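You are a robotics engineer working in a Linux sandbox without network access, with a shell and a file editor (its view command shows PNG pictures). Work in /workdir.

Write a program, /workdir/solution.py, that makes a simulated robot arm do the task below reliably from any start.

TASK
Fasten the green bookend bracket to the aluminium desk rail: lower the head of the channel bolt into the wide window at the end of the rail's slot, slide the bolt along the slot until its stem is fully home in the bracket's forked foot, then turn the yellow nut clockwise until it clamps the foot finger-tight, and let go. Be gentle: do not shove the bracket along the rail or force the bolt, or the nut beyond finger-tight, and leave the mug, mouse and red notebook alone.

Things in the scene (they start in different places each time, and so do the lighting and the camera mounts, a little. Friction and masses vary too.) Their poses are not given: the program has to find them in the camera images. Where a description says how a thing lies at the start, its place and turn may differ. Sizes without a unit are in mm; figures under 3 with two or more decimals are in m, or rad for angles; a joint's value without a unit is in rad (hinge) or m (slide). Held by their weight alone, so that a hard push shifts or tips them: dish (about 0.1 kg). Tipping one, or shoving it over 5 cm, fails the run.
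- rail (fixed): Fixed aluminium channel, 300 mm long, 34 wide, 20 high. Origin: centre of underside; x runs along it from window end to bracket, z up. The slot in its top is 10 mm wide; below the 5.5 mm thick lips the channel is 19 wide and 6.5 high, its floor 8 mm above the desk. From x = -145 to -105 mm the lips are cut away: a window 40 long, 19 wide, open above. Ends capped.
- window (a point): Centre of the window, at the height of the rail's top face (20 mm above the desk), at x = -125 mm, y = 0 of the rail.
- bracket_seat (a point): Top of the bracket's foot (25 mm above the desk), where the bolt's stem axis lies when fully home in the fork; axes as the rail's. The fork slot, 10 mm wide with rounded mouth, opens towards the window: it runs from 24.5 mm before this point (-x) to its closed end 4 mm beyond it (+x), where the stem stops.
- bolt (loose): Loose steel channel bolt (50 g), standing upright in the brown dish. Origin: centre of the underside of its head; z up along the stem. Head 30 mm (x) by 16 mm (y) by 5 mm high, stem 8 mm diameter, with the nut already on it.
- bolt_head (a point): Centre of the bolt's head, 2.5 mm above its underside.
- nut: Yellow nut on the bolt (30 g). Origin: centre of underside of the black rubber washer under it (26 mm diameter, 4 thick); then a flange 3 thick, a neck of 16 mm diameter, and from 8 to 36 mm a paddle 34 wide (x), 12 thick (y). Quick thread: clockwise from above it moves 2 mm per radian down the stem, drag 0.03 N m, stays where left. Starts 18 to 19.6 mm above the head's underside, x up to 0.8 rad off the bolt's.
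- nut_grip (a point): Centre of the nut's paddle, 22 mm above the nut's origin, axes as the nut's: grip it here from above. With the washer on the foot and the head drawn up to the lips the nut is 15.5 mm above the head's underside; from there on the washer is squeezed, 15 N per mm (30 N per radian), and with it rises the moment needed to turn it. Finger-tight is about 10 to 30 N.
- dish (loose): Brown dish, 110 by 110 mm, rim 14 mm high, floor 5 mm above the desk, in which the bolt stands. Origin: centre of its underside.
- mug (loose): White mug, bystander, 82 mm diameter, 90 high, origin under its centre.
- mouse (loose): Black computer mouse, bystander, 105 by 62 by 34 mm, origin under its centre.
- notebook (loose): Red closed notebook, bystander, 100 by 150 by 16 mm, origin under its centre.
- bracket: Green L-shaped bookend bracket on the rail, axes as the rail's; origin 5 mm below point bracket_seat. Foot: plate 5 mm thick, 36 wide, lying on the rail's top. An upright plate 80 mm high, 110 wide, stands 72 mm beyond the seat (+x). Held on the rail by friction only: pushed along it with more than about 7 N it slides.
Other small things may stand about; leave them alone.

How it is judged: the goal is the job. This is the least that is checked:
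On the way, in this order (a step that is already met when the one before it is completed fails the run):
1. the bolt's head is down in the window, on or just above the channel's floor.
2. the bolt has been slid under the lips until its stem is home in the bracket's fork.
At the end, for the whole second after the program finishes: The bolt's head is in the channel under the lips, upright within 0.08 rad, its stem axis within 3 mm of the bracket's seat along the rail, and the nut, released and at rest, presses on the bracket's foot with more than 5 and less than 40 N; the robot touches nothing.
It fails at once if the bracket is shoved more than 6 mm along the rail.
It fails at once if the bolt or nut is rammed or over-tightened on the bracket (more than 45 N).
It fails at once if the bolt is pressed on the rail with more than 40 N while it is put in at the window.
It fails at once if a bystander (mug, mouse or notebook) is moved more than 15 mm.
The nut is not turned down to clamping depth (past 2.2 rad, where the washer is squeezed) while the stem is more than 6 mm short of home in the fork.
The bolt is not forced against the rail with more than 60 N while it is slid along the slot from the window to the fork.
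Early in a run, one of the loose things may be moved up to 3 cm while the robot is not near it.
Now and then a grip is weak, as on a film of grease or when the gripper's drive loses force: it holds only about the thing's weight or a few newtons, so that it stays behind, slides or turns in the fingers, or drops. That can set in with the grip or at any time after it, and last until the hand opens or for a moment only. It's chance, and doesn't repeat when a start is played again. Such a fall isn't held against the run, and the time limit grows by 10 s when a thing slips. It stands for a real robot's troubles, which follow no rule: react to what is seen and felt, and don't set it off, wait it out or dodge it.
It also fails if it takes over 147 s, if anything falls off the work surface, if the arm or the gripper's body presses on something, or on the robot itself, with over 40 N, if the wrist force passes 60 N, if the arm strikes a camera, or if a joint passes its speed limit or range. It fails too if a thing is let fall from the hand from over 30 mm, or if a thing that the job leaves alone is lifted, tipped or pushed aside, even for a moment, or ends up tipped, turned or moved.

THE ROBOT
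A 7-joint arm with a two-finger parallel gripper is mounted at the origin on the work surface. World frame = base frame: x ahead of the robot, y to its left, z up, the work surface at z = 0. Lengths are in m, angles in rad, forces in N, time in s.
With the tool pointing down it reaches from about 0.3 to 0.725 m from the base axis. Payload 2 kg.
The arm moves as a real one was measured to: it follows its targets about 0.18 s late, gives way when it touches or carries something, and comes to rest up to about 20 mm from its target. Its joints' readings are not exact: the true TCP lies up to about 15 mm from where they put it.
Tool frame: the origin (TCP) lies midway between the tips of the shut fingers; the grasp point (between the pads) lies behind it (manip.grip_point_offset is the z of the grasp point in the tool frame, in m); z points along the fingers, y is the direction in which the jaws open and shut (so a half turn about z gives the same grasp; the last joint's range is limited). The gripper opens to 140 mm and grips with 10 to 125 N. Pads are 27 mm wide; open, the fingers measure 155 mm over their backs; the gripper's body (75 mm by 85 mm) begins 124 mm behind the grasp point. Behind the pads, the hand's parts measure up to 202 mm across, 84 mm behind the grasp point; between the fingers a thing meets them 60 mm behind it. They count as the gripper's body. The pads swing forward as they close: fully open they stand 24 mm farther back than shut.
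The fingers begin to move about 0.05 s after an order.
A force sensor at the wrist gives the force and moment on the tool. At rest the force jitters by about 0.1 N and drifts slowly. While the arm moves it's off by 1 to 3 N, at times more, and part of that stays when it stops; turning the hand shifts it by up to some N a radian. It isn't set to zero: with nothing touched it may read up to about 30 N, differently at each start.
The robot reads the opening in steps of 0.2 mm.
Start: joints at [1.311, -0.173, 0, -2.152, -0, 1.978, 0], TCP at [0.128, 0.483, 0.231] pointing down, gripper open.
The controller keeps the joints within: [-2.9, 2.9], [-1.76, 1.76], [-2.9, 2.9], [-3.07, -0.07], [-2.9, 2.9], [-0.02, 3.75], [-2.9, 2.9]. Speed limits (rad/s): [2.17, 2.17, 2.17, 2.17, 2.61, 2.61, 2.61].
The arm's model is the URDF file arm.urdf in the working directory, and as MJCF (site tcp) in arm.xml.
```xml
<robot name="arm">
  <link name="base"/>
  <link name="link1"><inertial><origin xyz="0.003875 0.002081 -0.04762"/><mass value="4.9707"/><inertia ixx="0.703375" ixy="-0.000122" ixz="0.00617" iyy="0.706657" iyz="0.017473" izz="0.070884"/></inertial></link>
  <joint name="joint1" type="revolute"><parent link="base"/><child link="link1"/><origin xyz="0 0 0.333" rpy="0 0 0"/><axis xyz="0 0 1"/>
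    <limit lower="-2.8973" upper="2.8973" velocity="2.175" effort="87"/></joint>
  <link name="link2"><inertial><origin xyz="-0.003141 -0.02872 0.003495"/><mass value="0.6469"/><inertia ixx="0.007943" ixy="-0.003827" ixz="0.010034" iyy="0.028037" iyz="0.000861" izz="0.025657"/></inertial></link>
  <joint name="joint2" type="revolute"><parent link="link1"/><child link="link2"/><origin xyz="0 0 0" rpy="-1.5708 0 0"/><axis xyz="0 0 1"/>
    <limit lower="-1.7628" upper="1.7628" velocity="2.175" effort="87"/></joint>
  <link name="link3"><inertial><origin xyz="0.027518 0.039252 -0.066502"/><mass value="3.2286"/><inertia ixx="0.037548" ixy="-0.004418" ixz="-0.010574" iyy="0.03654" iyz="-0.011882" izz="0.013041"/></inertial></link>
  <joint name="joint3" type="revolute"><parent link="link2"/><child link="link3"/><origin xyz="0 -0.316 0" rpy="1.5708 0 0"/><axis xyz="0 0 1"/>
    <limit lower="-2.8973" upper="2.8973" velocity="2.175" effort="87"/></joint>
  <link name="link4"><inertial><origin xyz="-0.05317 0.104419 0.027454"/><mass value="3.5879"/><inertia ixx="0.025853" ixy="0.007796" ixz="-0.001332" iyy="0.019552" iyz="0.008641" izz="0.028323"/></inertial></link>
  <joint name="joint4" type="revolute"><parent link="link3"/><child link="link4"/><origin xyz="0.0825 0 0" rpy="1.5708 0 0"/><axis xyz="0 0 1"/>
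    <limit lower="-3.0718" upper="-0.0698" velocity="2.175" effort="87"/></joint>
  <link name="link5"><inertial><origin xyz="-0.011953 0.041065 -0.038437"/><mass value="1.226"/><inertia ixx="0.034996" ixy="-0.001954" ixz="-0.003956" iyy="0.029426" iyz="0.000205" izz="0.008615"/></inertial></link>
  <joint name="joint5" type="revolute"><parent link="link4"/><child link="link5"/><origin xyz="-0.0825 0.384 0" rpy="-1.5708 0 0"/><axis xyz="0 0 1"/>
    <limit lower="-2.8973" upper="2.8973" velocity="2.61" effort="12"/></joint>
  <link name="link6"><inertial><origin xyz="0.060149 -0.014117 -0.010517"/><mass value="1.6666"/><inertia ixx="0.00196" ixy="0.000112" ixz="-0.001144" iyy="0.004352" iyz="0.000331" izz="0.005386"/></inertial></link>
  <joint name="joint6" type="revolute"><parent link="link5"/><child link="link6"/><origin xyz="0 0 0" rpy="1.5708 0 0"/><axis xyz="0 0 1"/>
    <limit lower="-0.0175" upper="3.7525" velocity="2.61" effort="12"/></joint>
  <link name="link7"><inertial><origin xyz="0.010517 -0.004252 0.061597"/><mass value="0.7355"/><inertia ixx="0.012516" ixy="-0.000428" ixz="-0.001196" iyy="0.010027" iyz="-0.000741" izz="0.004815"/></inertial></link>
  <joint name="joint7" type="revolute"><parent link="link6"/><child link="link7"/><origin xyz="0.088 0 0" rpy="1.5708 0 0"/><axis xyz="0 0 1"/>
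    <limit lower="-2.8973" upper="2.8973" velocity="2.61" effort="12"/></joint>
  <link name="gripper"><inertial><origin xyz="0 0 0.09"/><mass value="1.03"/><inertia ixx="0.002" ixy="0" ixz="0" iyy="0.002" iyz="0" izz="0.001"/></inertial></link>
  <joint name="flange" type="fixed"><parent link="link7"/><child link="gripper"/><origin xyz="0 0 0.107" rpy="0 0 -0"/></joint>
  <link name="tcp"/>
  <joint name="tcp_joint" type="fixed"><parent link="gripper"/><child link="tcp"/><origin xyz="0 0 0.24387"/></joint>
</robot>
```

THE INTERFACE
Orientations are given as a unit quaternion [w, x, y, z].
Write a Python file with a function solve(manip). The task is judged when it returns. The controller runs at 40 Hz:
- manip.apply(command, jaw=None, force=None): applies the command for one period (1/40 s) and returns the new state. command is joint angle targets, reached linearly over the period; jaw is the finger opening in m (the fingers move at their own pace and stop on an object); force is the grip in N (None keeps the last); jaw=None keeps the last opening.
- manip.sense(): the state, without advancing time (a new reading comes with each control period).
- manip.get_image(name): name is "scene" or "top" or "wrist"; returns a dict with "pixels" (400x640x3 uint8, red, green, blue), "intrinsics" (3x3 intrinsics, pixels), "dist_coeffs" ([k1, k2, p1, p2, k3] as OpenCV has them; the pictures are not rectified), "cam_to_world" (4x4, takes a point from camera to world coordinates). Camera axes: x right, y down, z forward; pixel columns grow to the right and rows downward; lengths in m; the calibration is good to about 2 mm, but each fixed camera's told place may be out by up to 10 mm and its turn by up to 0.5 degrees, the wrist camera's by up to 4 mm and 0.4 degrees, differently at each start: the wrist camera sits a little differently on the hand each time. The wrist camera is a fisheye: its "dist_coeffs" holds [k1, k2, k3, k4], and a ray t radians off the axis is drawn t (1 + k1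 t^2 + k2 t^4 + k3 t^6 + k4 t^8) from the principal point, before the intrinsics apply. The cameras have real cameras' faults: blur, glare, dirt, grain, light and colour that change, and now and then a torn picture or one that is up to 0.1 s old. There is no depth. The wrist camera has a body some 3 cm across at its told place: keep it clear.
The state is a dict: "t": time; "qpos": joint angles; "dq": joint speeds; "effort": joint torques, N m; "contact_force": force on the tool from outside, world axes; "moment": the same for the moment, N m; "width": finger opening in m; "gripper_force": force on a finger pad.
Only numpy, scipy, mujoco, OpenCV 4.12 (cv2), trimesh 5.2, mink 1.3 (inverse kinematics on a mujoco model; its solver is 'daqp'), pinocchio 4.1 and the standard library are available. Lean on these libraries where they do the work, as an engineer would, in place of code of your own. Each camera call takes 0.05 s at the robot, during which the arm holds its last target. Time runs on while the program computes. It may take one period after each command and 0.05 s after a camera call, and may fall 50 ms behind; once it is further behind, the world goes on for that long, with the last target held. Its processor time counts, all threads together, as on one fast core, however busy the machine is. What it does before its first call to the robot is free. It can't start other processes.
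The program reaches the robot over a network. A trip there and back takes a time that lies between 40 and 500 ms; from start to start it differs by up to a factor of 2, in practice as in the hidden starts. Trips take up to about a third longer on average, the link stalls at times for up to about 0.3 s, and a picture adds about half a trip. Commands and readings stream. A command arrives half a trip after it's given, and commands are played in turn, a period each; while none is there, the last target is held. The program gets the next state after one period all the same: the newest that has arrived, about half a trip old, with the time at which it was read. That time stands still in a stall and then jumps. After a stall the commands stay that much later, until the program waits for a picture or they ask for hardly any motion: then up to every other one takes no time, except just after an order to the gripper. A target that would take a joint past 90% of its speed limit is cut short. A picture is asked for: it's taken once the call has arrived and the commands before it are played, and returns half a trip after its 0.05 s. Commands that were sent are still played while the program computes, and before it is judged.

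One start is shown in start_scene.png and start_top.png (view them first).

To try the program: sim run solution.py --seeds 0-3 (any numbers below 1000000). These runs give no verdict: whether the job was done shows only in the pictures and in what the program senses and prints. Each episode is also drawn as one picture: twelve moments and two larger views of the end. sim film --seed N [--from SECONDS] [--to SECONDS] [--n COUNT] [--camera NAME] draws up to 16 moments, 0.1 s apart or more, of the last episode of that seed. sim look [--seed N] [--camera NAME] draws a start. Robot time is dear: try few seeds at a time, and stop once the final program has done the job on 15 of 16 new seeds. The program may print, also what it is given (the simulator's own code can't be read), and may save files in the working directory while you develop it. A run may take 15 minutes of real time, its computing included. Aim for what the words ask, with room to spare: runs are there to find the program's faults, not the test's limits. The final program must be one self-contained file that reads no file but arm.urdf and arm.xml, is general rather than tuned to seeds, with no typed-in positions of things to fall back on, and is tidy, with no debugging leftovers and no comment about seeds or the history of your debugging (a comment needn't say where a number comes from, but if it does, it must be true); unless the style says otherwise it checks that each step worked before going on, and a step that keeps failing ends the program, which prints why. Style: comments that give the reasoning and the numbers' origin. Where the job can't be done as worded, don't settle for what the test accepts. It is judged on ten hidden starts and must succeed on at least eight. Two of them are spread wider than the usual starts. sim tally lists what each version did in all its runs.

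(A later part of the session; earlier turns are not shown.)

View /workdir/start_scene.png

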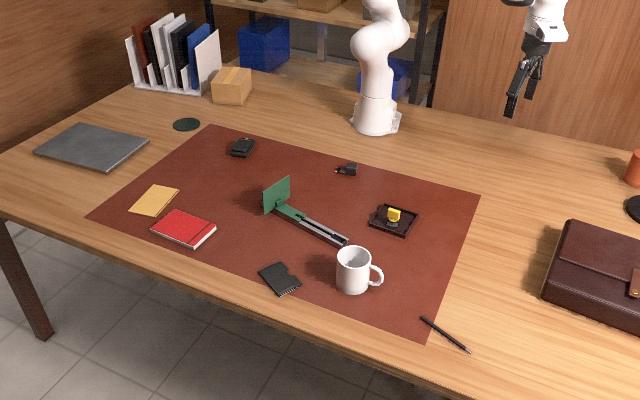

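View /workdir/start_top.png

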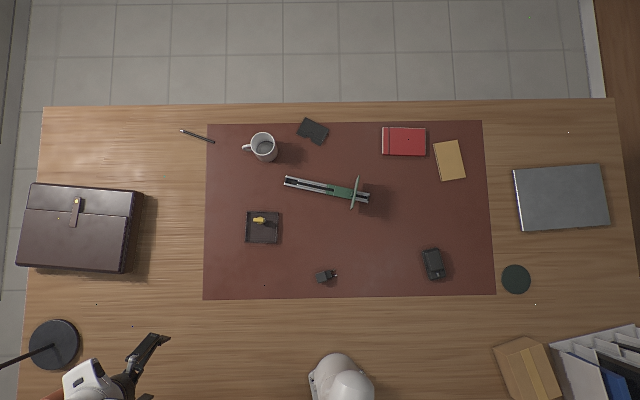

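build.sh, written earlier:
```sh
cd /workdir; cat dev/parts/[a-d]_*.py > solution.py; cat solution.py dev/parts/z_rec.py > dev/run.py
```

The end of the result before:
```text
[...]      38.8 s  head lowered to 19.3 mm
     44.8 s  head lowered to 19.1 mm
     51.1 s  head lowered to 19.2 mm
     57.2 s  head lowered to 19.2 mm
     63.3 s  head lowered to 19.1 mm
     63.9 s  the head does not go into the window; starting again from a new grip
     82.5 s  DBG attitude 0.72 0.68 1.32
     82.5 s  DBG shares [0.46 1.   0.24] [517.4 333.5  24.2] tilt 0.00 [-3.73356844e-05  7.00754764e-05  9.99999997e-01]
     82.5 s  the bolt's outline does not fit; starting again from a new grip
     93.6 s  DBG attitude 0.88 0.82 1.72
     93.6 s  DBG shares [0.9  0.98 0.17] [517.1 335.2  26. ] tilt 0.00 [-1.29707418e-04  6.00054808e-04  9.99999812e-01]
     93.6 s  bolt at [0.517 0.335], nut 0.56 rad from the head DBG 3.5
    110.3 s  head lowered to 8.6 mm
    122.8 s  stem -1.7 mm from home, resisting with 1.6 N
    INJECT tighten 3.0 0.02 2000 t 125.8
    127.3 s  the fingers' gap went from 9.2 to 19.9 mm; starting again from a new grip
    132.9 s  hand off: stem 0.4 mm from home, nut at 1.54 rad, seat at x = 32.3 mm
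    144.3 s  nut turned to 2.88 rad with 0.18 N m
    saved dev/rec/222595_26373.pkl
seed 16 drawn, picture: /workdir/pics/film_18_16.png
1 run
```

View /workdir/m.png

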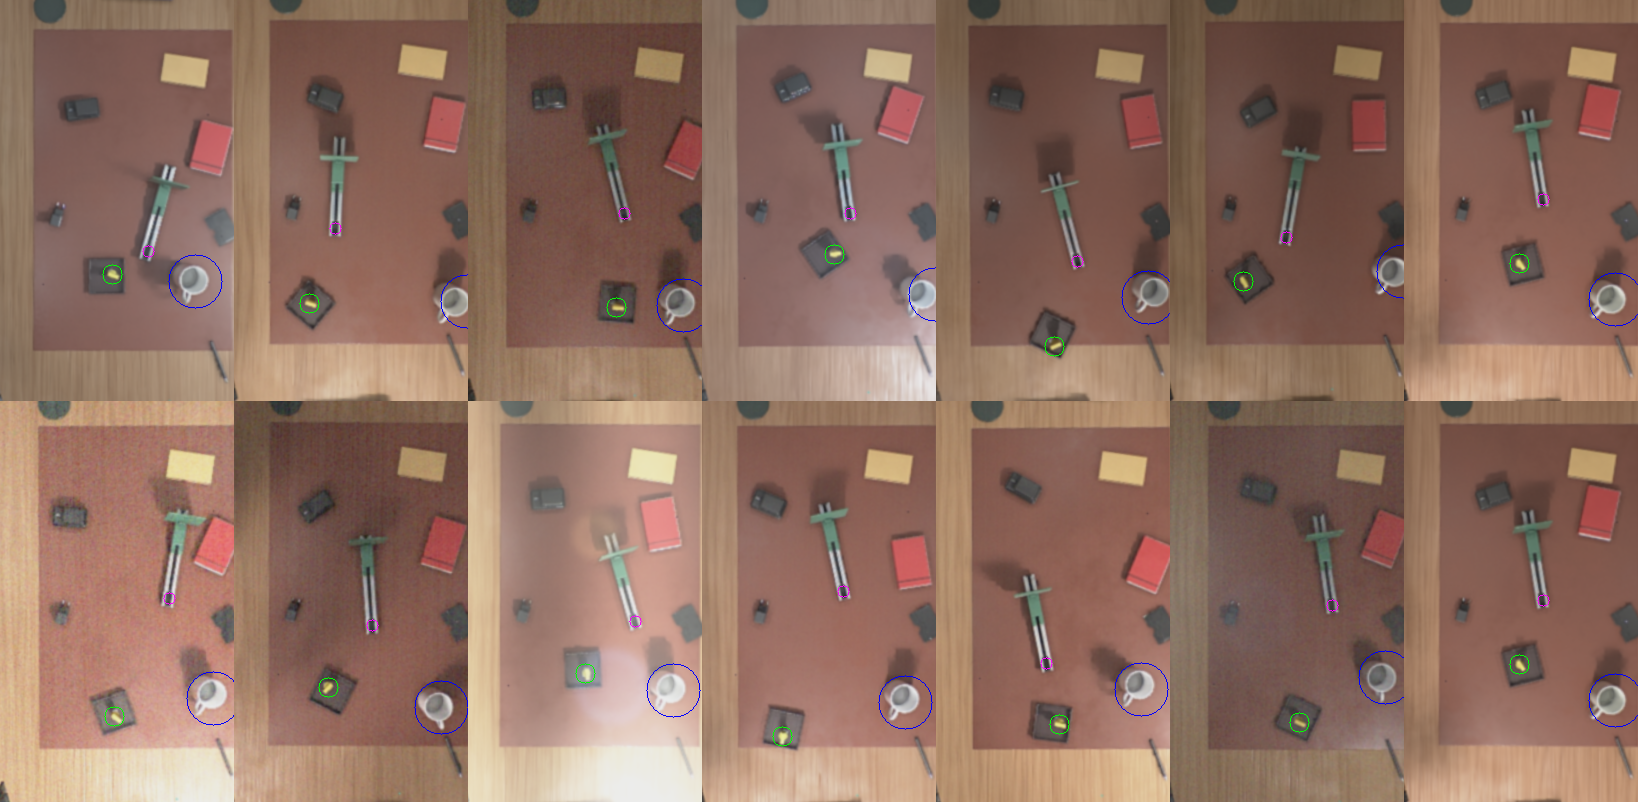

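```bash
cd /workdir && python3 - <<'EOF'
import pickle,cv2,numpy as np
o=[]
for fn,idx in(('dev/rec/222425_26372.pkl',(4,5,6)),('dev/rec/222595_26373.pkl',(4,5,6,7,8))):
    log,ims,fits=pickle.load(open(fn,'rb'));print([(f['i'],f['names'],round(f['share'],2)) for f in fits])
    for i in idx:o.append(cv2.resize(ims[i][1]['pixels'][100:300,190:410,::-1],None,fx=2.2,fy=2.2,interpolation=cv2.INTER_CUBIC))
cv2.imwrite('m2.png',np.vstack([np.hstack(o[:4]),np.hstack(o[4:])]))
EOF
python3 dev/show.py dev/rec/222595_26373.pkl 4 23
```

View /workdir/m2.png

View /workdir/m.png

```text
[(1, ('rail', 'bracket'), np.float64(1.0)), (2, ('rail', 'bracket'), np.float64(1.0)), (3, ('rail', 'bracket'), np.float64(1.0))]
[(1, ('rail', 'bracket'), np.float64(1.0)), (2, ('rail', 'bracket'), np.float64(0.99)), (3, ('rail', 'bracket'), np.float64(1.0)), (6, ('nut',), np.float64(0.53)), (7, ('nut',), np.float64(0.41)), (8, ('nut',), np.float64(0.45)), (9, ('nut',), np.float64(0.54)), (10, ('nut',), np.float64(0.61)), (11, ('nut', 'rail'), np.float64(0.98)), (12, ('nut', 'rail'), np.float64(0.98)), (13, ('nut', 'rail'), np.float64(0.99)), (14, ('nut', 'rail'), np.float64(0.99)), (15, ('nut', 'rail'), np.float64(1.0)), (18, ('nut',), np.float64(0.46)), (18, ('nut',), np.float64(1.0)), (18, ('nut',), np.float64(0.24)), (21, ('nut',), np.float64(0.9)), (21, ('nut',), np.float64(0.98)), (21, ('nut',), np.float64(0.17)), (22, ('nut',), np.float64(0.98)), (23, ('nut', 'rail'), np.float64(0.9)), (24, ('nut', 'rail', 'bracket'), np.float64(0.83)), (25, ('nut', 'rail', 'bracket'), np.float64(0.53)), (26, ('nut',), np.float64(1.0)), (27, ('nut', 'rail', 'bracket'), np.float64(1.0)), (28, ('nut', 'rail', 'bracket'), np.float64(1.0))]
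```

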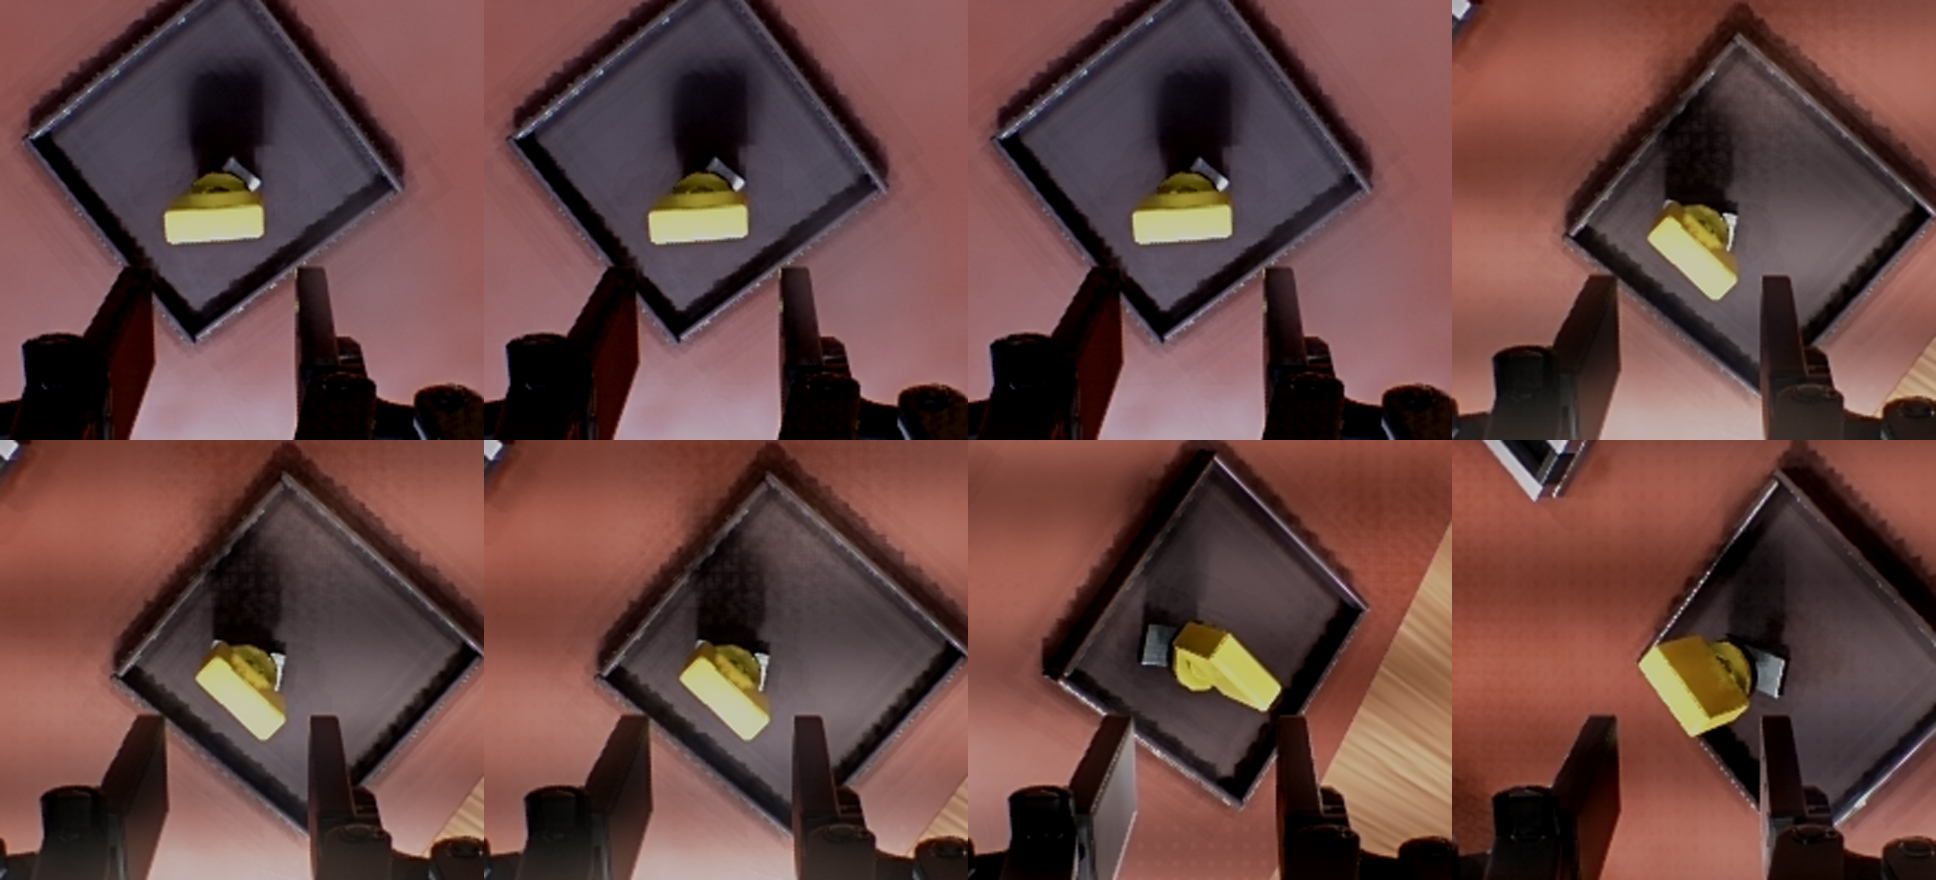

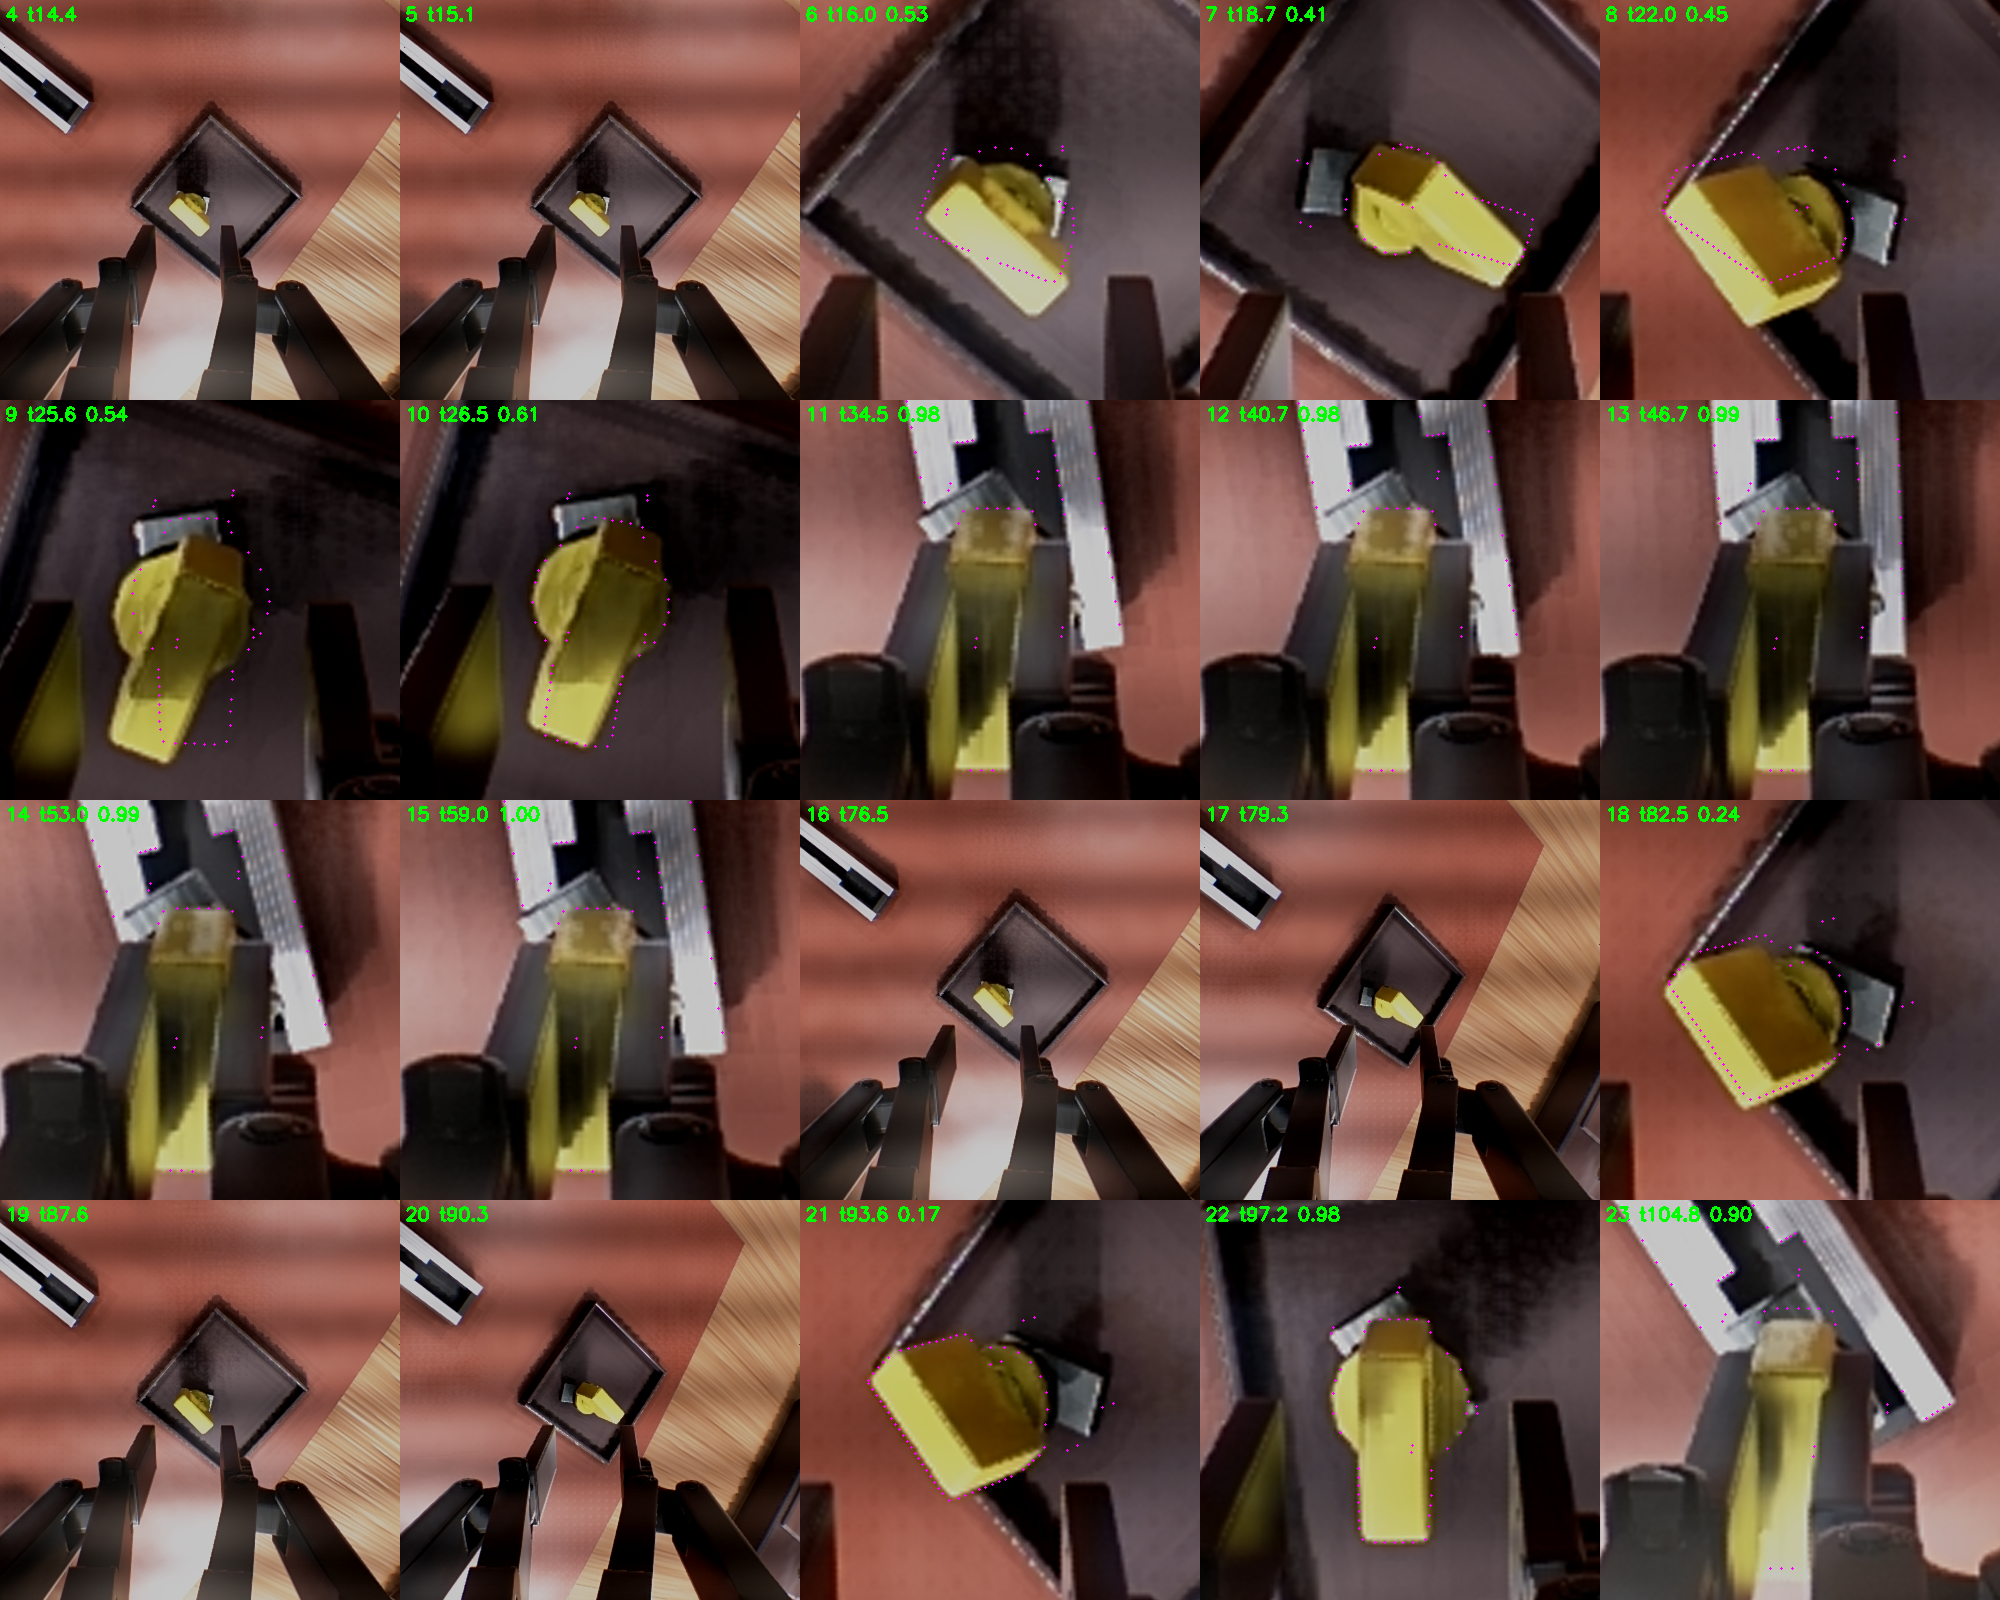

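```bash
cd /workdir && python3 - <<'EOF'
import sys;sys.path.insert(0,'/workdir/dev');from ed import F
c=F('c')
c.between("        # For a wide search: as a share","        self.hue_channels",'''        # For a wide search. As a share of the brightness, and capped at that of a washed-out face,
        # all faces of the nut are equally yellow, so no crease is taken for its outline.
        self.hue = np.clip(100 * (yellow - 0.3 * np.abs(red - green)) / (np.minimum(red, green) + 25), 0, 30)
''')
c.between("        yellow = cv2.blur(yellowness","    def match_nut",'''        yellow = yellowness(view.rgb) * (1 - fingers)
        _, peak, _, (u, v) = cv2.minMaxLoc(cv2.blur(yellow, (7, 7)) * region)
        hue = cv2.GaussianBlur(view.hue, (0, 0), 1.0) * (1 - fingers)
        camera = frames["camera"]
        distance = np.linalg.norm(view.point_at(camera, (u, v), 0.03) - camera[:3, 3])
        pixel_area = (distance / view.matrix[0, 0] / MM) ** 2
        for level in (0.55, 0.9, 2):  # the stricter ones part the nut from wood behind it
            mask = (hue > level * hue[v, u]) | (yellow > 0.35 * peak)
            labels = cv2.connectedComponents(mask.astype(np.uint8))[1]
            blob = (labels == labels[v, u]).astype(np.uint8)
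            if peak > 12 and 250 < blob.sum() * pixel_area < 1700:  # mm^2
                return blob
        return None

''')
EOF
sh dev/build.sh; cat > dev/t_spot.py <<'EOF'
import sys,pickle,glob,os,time
from multiprocessing import Pool
exec(open('solution.py').read())
np.set_printoptions(precision=2,suppress=True,linewidth=200)
cv2.setNumThreads(1)
class A(Arm):
    def picture(s,n):s.states=[s.cur[2]];return s.cur[1]
def one(fn):
    log,ims,fits=pickle.load(open(fn,'rb'))
    a=A();sc=Scene(a);f=fits[0];sc.x[:23]=f['pre'][0][:23];sc.P[:23,:23]=f['pre'][1][:23,:23];tw=np.arange(-.9,1,.02)
    for f in fits[:3]:a.cur=ims[f['i']];sc.fit(View(a,'wrist'),f['names'],(10,5,3,2))
    n=0;ol=[];sh=[];ev=[];pics=[];ys=[];ql=None
    for im in ims[fits[2]['i']+1:]:
        if im[2]['width']<.013 or n==4 or im[2]['t']>30:break
        if ql is not None and np.abs(im[2]['qpos']-ql).max()<.01:continue
        ql=im[2]['qpos'];a.cur=im;v=View(a,'wrist');b=sc.yellow_blob(v,sc.nut()[:2,3] if n else a.tcp[:2,3],.04 if n else .13)
        if b is None:ol.append(0)
        elif n==0:
            o,p=sc.match_nut(v,b,[shift(z=.0238)@turn(y) for y in np.arange(16)*np.pi/16]);ol.append(o.max());sc.guess_nut(p[o.argmax()],[.01,.01,.0007,.002,.002,.2])
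        else:ol.append(sc.match_nut(v,b,[sc.nut()])[0][0])
        sh.append(sc.fit(v,('nut',),eval(sys.argv[1]) if n else (5,3,2)));n+=1;ev.append(sc.head_evidence(v,tw));ys.append(yaw_of(sc.nut()))
        fr=sc.frames(v);c=v.project(fr['nut'],NUT_MIDDLE[None])[0];M=np.array([[2,0,80-2*c[0]],[0,2,80-2*c[1]]]);pic=cv2.warpAffine(im[1]['pixels'][...,::-1],M,(160,160),flags=cv2.INTER_CUBIC)
        if b is not None:cv2.drawContours(pic,cv2.findContours(cv2.warpAffine(b,M,(160,160)),cv2.RETR_LIST,cv2.CHAIN_APPROX_NONE)[0],-1,(255,255,0))
        for p in v.project(fr['nut'],sc.visible_edges(v,fr,'nut')[:,:3]):cv2.circle(pic,tuple(np.round(M@[*p,1]).astype(int)),1,(255,0,255),-1)
        pics.append(pic)
    e=sum(ev[1:3],0*tw+1e-9)
    return '%s %s %s yaw %s tw %s %.2f (%.1f)'%(fn[8:],np.array(ol),np.array(sh),np.array(ys)-ys[-1],tw[np.argmax(ev,1)],tw[gaussian_filter1d(e,1.5).argmax()],e.max()/np.median(e)),np.hstack((pics+[pics[0]*0]*4)[:4])
fs=sorted(glob.glob('dev/rec/*.pkl'))[int(sys.argv[2]):]
with Pool(4) as p:r=p.map(one,fs)
for x in r:print(x[0])
I=[x[1] for x in r];I+=[I[0]*0]*(-len(I)%3);cv2.imwrite('m.png',np.vstack([np.hstack(I[i:i+3]) for i in range(0,len(I),3)]))
EOF
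OMP_NUM_THREADS=1 python3 dev/t_spot.py "(10,5,3,2)" 0
```

View /workdir/m.png

```text
multiprocessing.pool.RemoteTraceback: 
"""
Traceback (most recent call last):
  File "/workdir/dev/t_spot.py", line 21, in one
    sh.append(sc.fit(v,('nut',),eval(sys.argv[1]) if n else (5,3,2)));n+=1;ev.append(sc.head_evidence(v,tw));ys.append(yaw_of(sc.nut()))
              ~~~~~~^^^^^^^^^^^^^^^^^^^^^^^^^^^^^^^^^^^^^^^^^^^^^^^^
  File "<string>", line 703, in fit
  File "<string>", line 684, in visible_edges
  File "<string>", line 441, in project
TypeError: 'NoneType' object is not subscriptable
"""

The above exception was the direct cause of the following exception:

Traceback (most recent call last):
  File "/workdir/dev/t_spot.py", line 29, in <module>
    with Pool(4) as p:r=p.map(one,fs)
                        ~~~~~^^^^^^^^
TypeError: 'NoneType' object is not subscriptable
```

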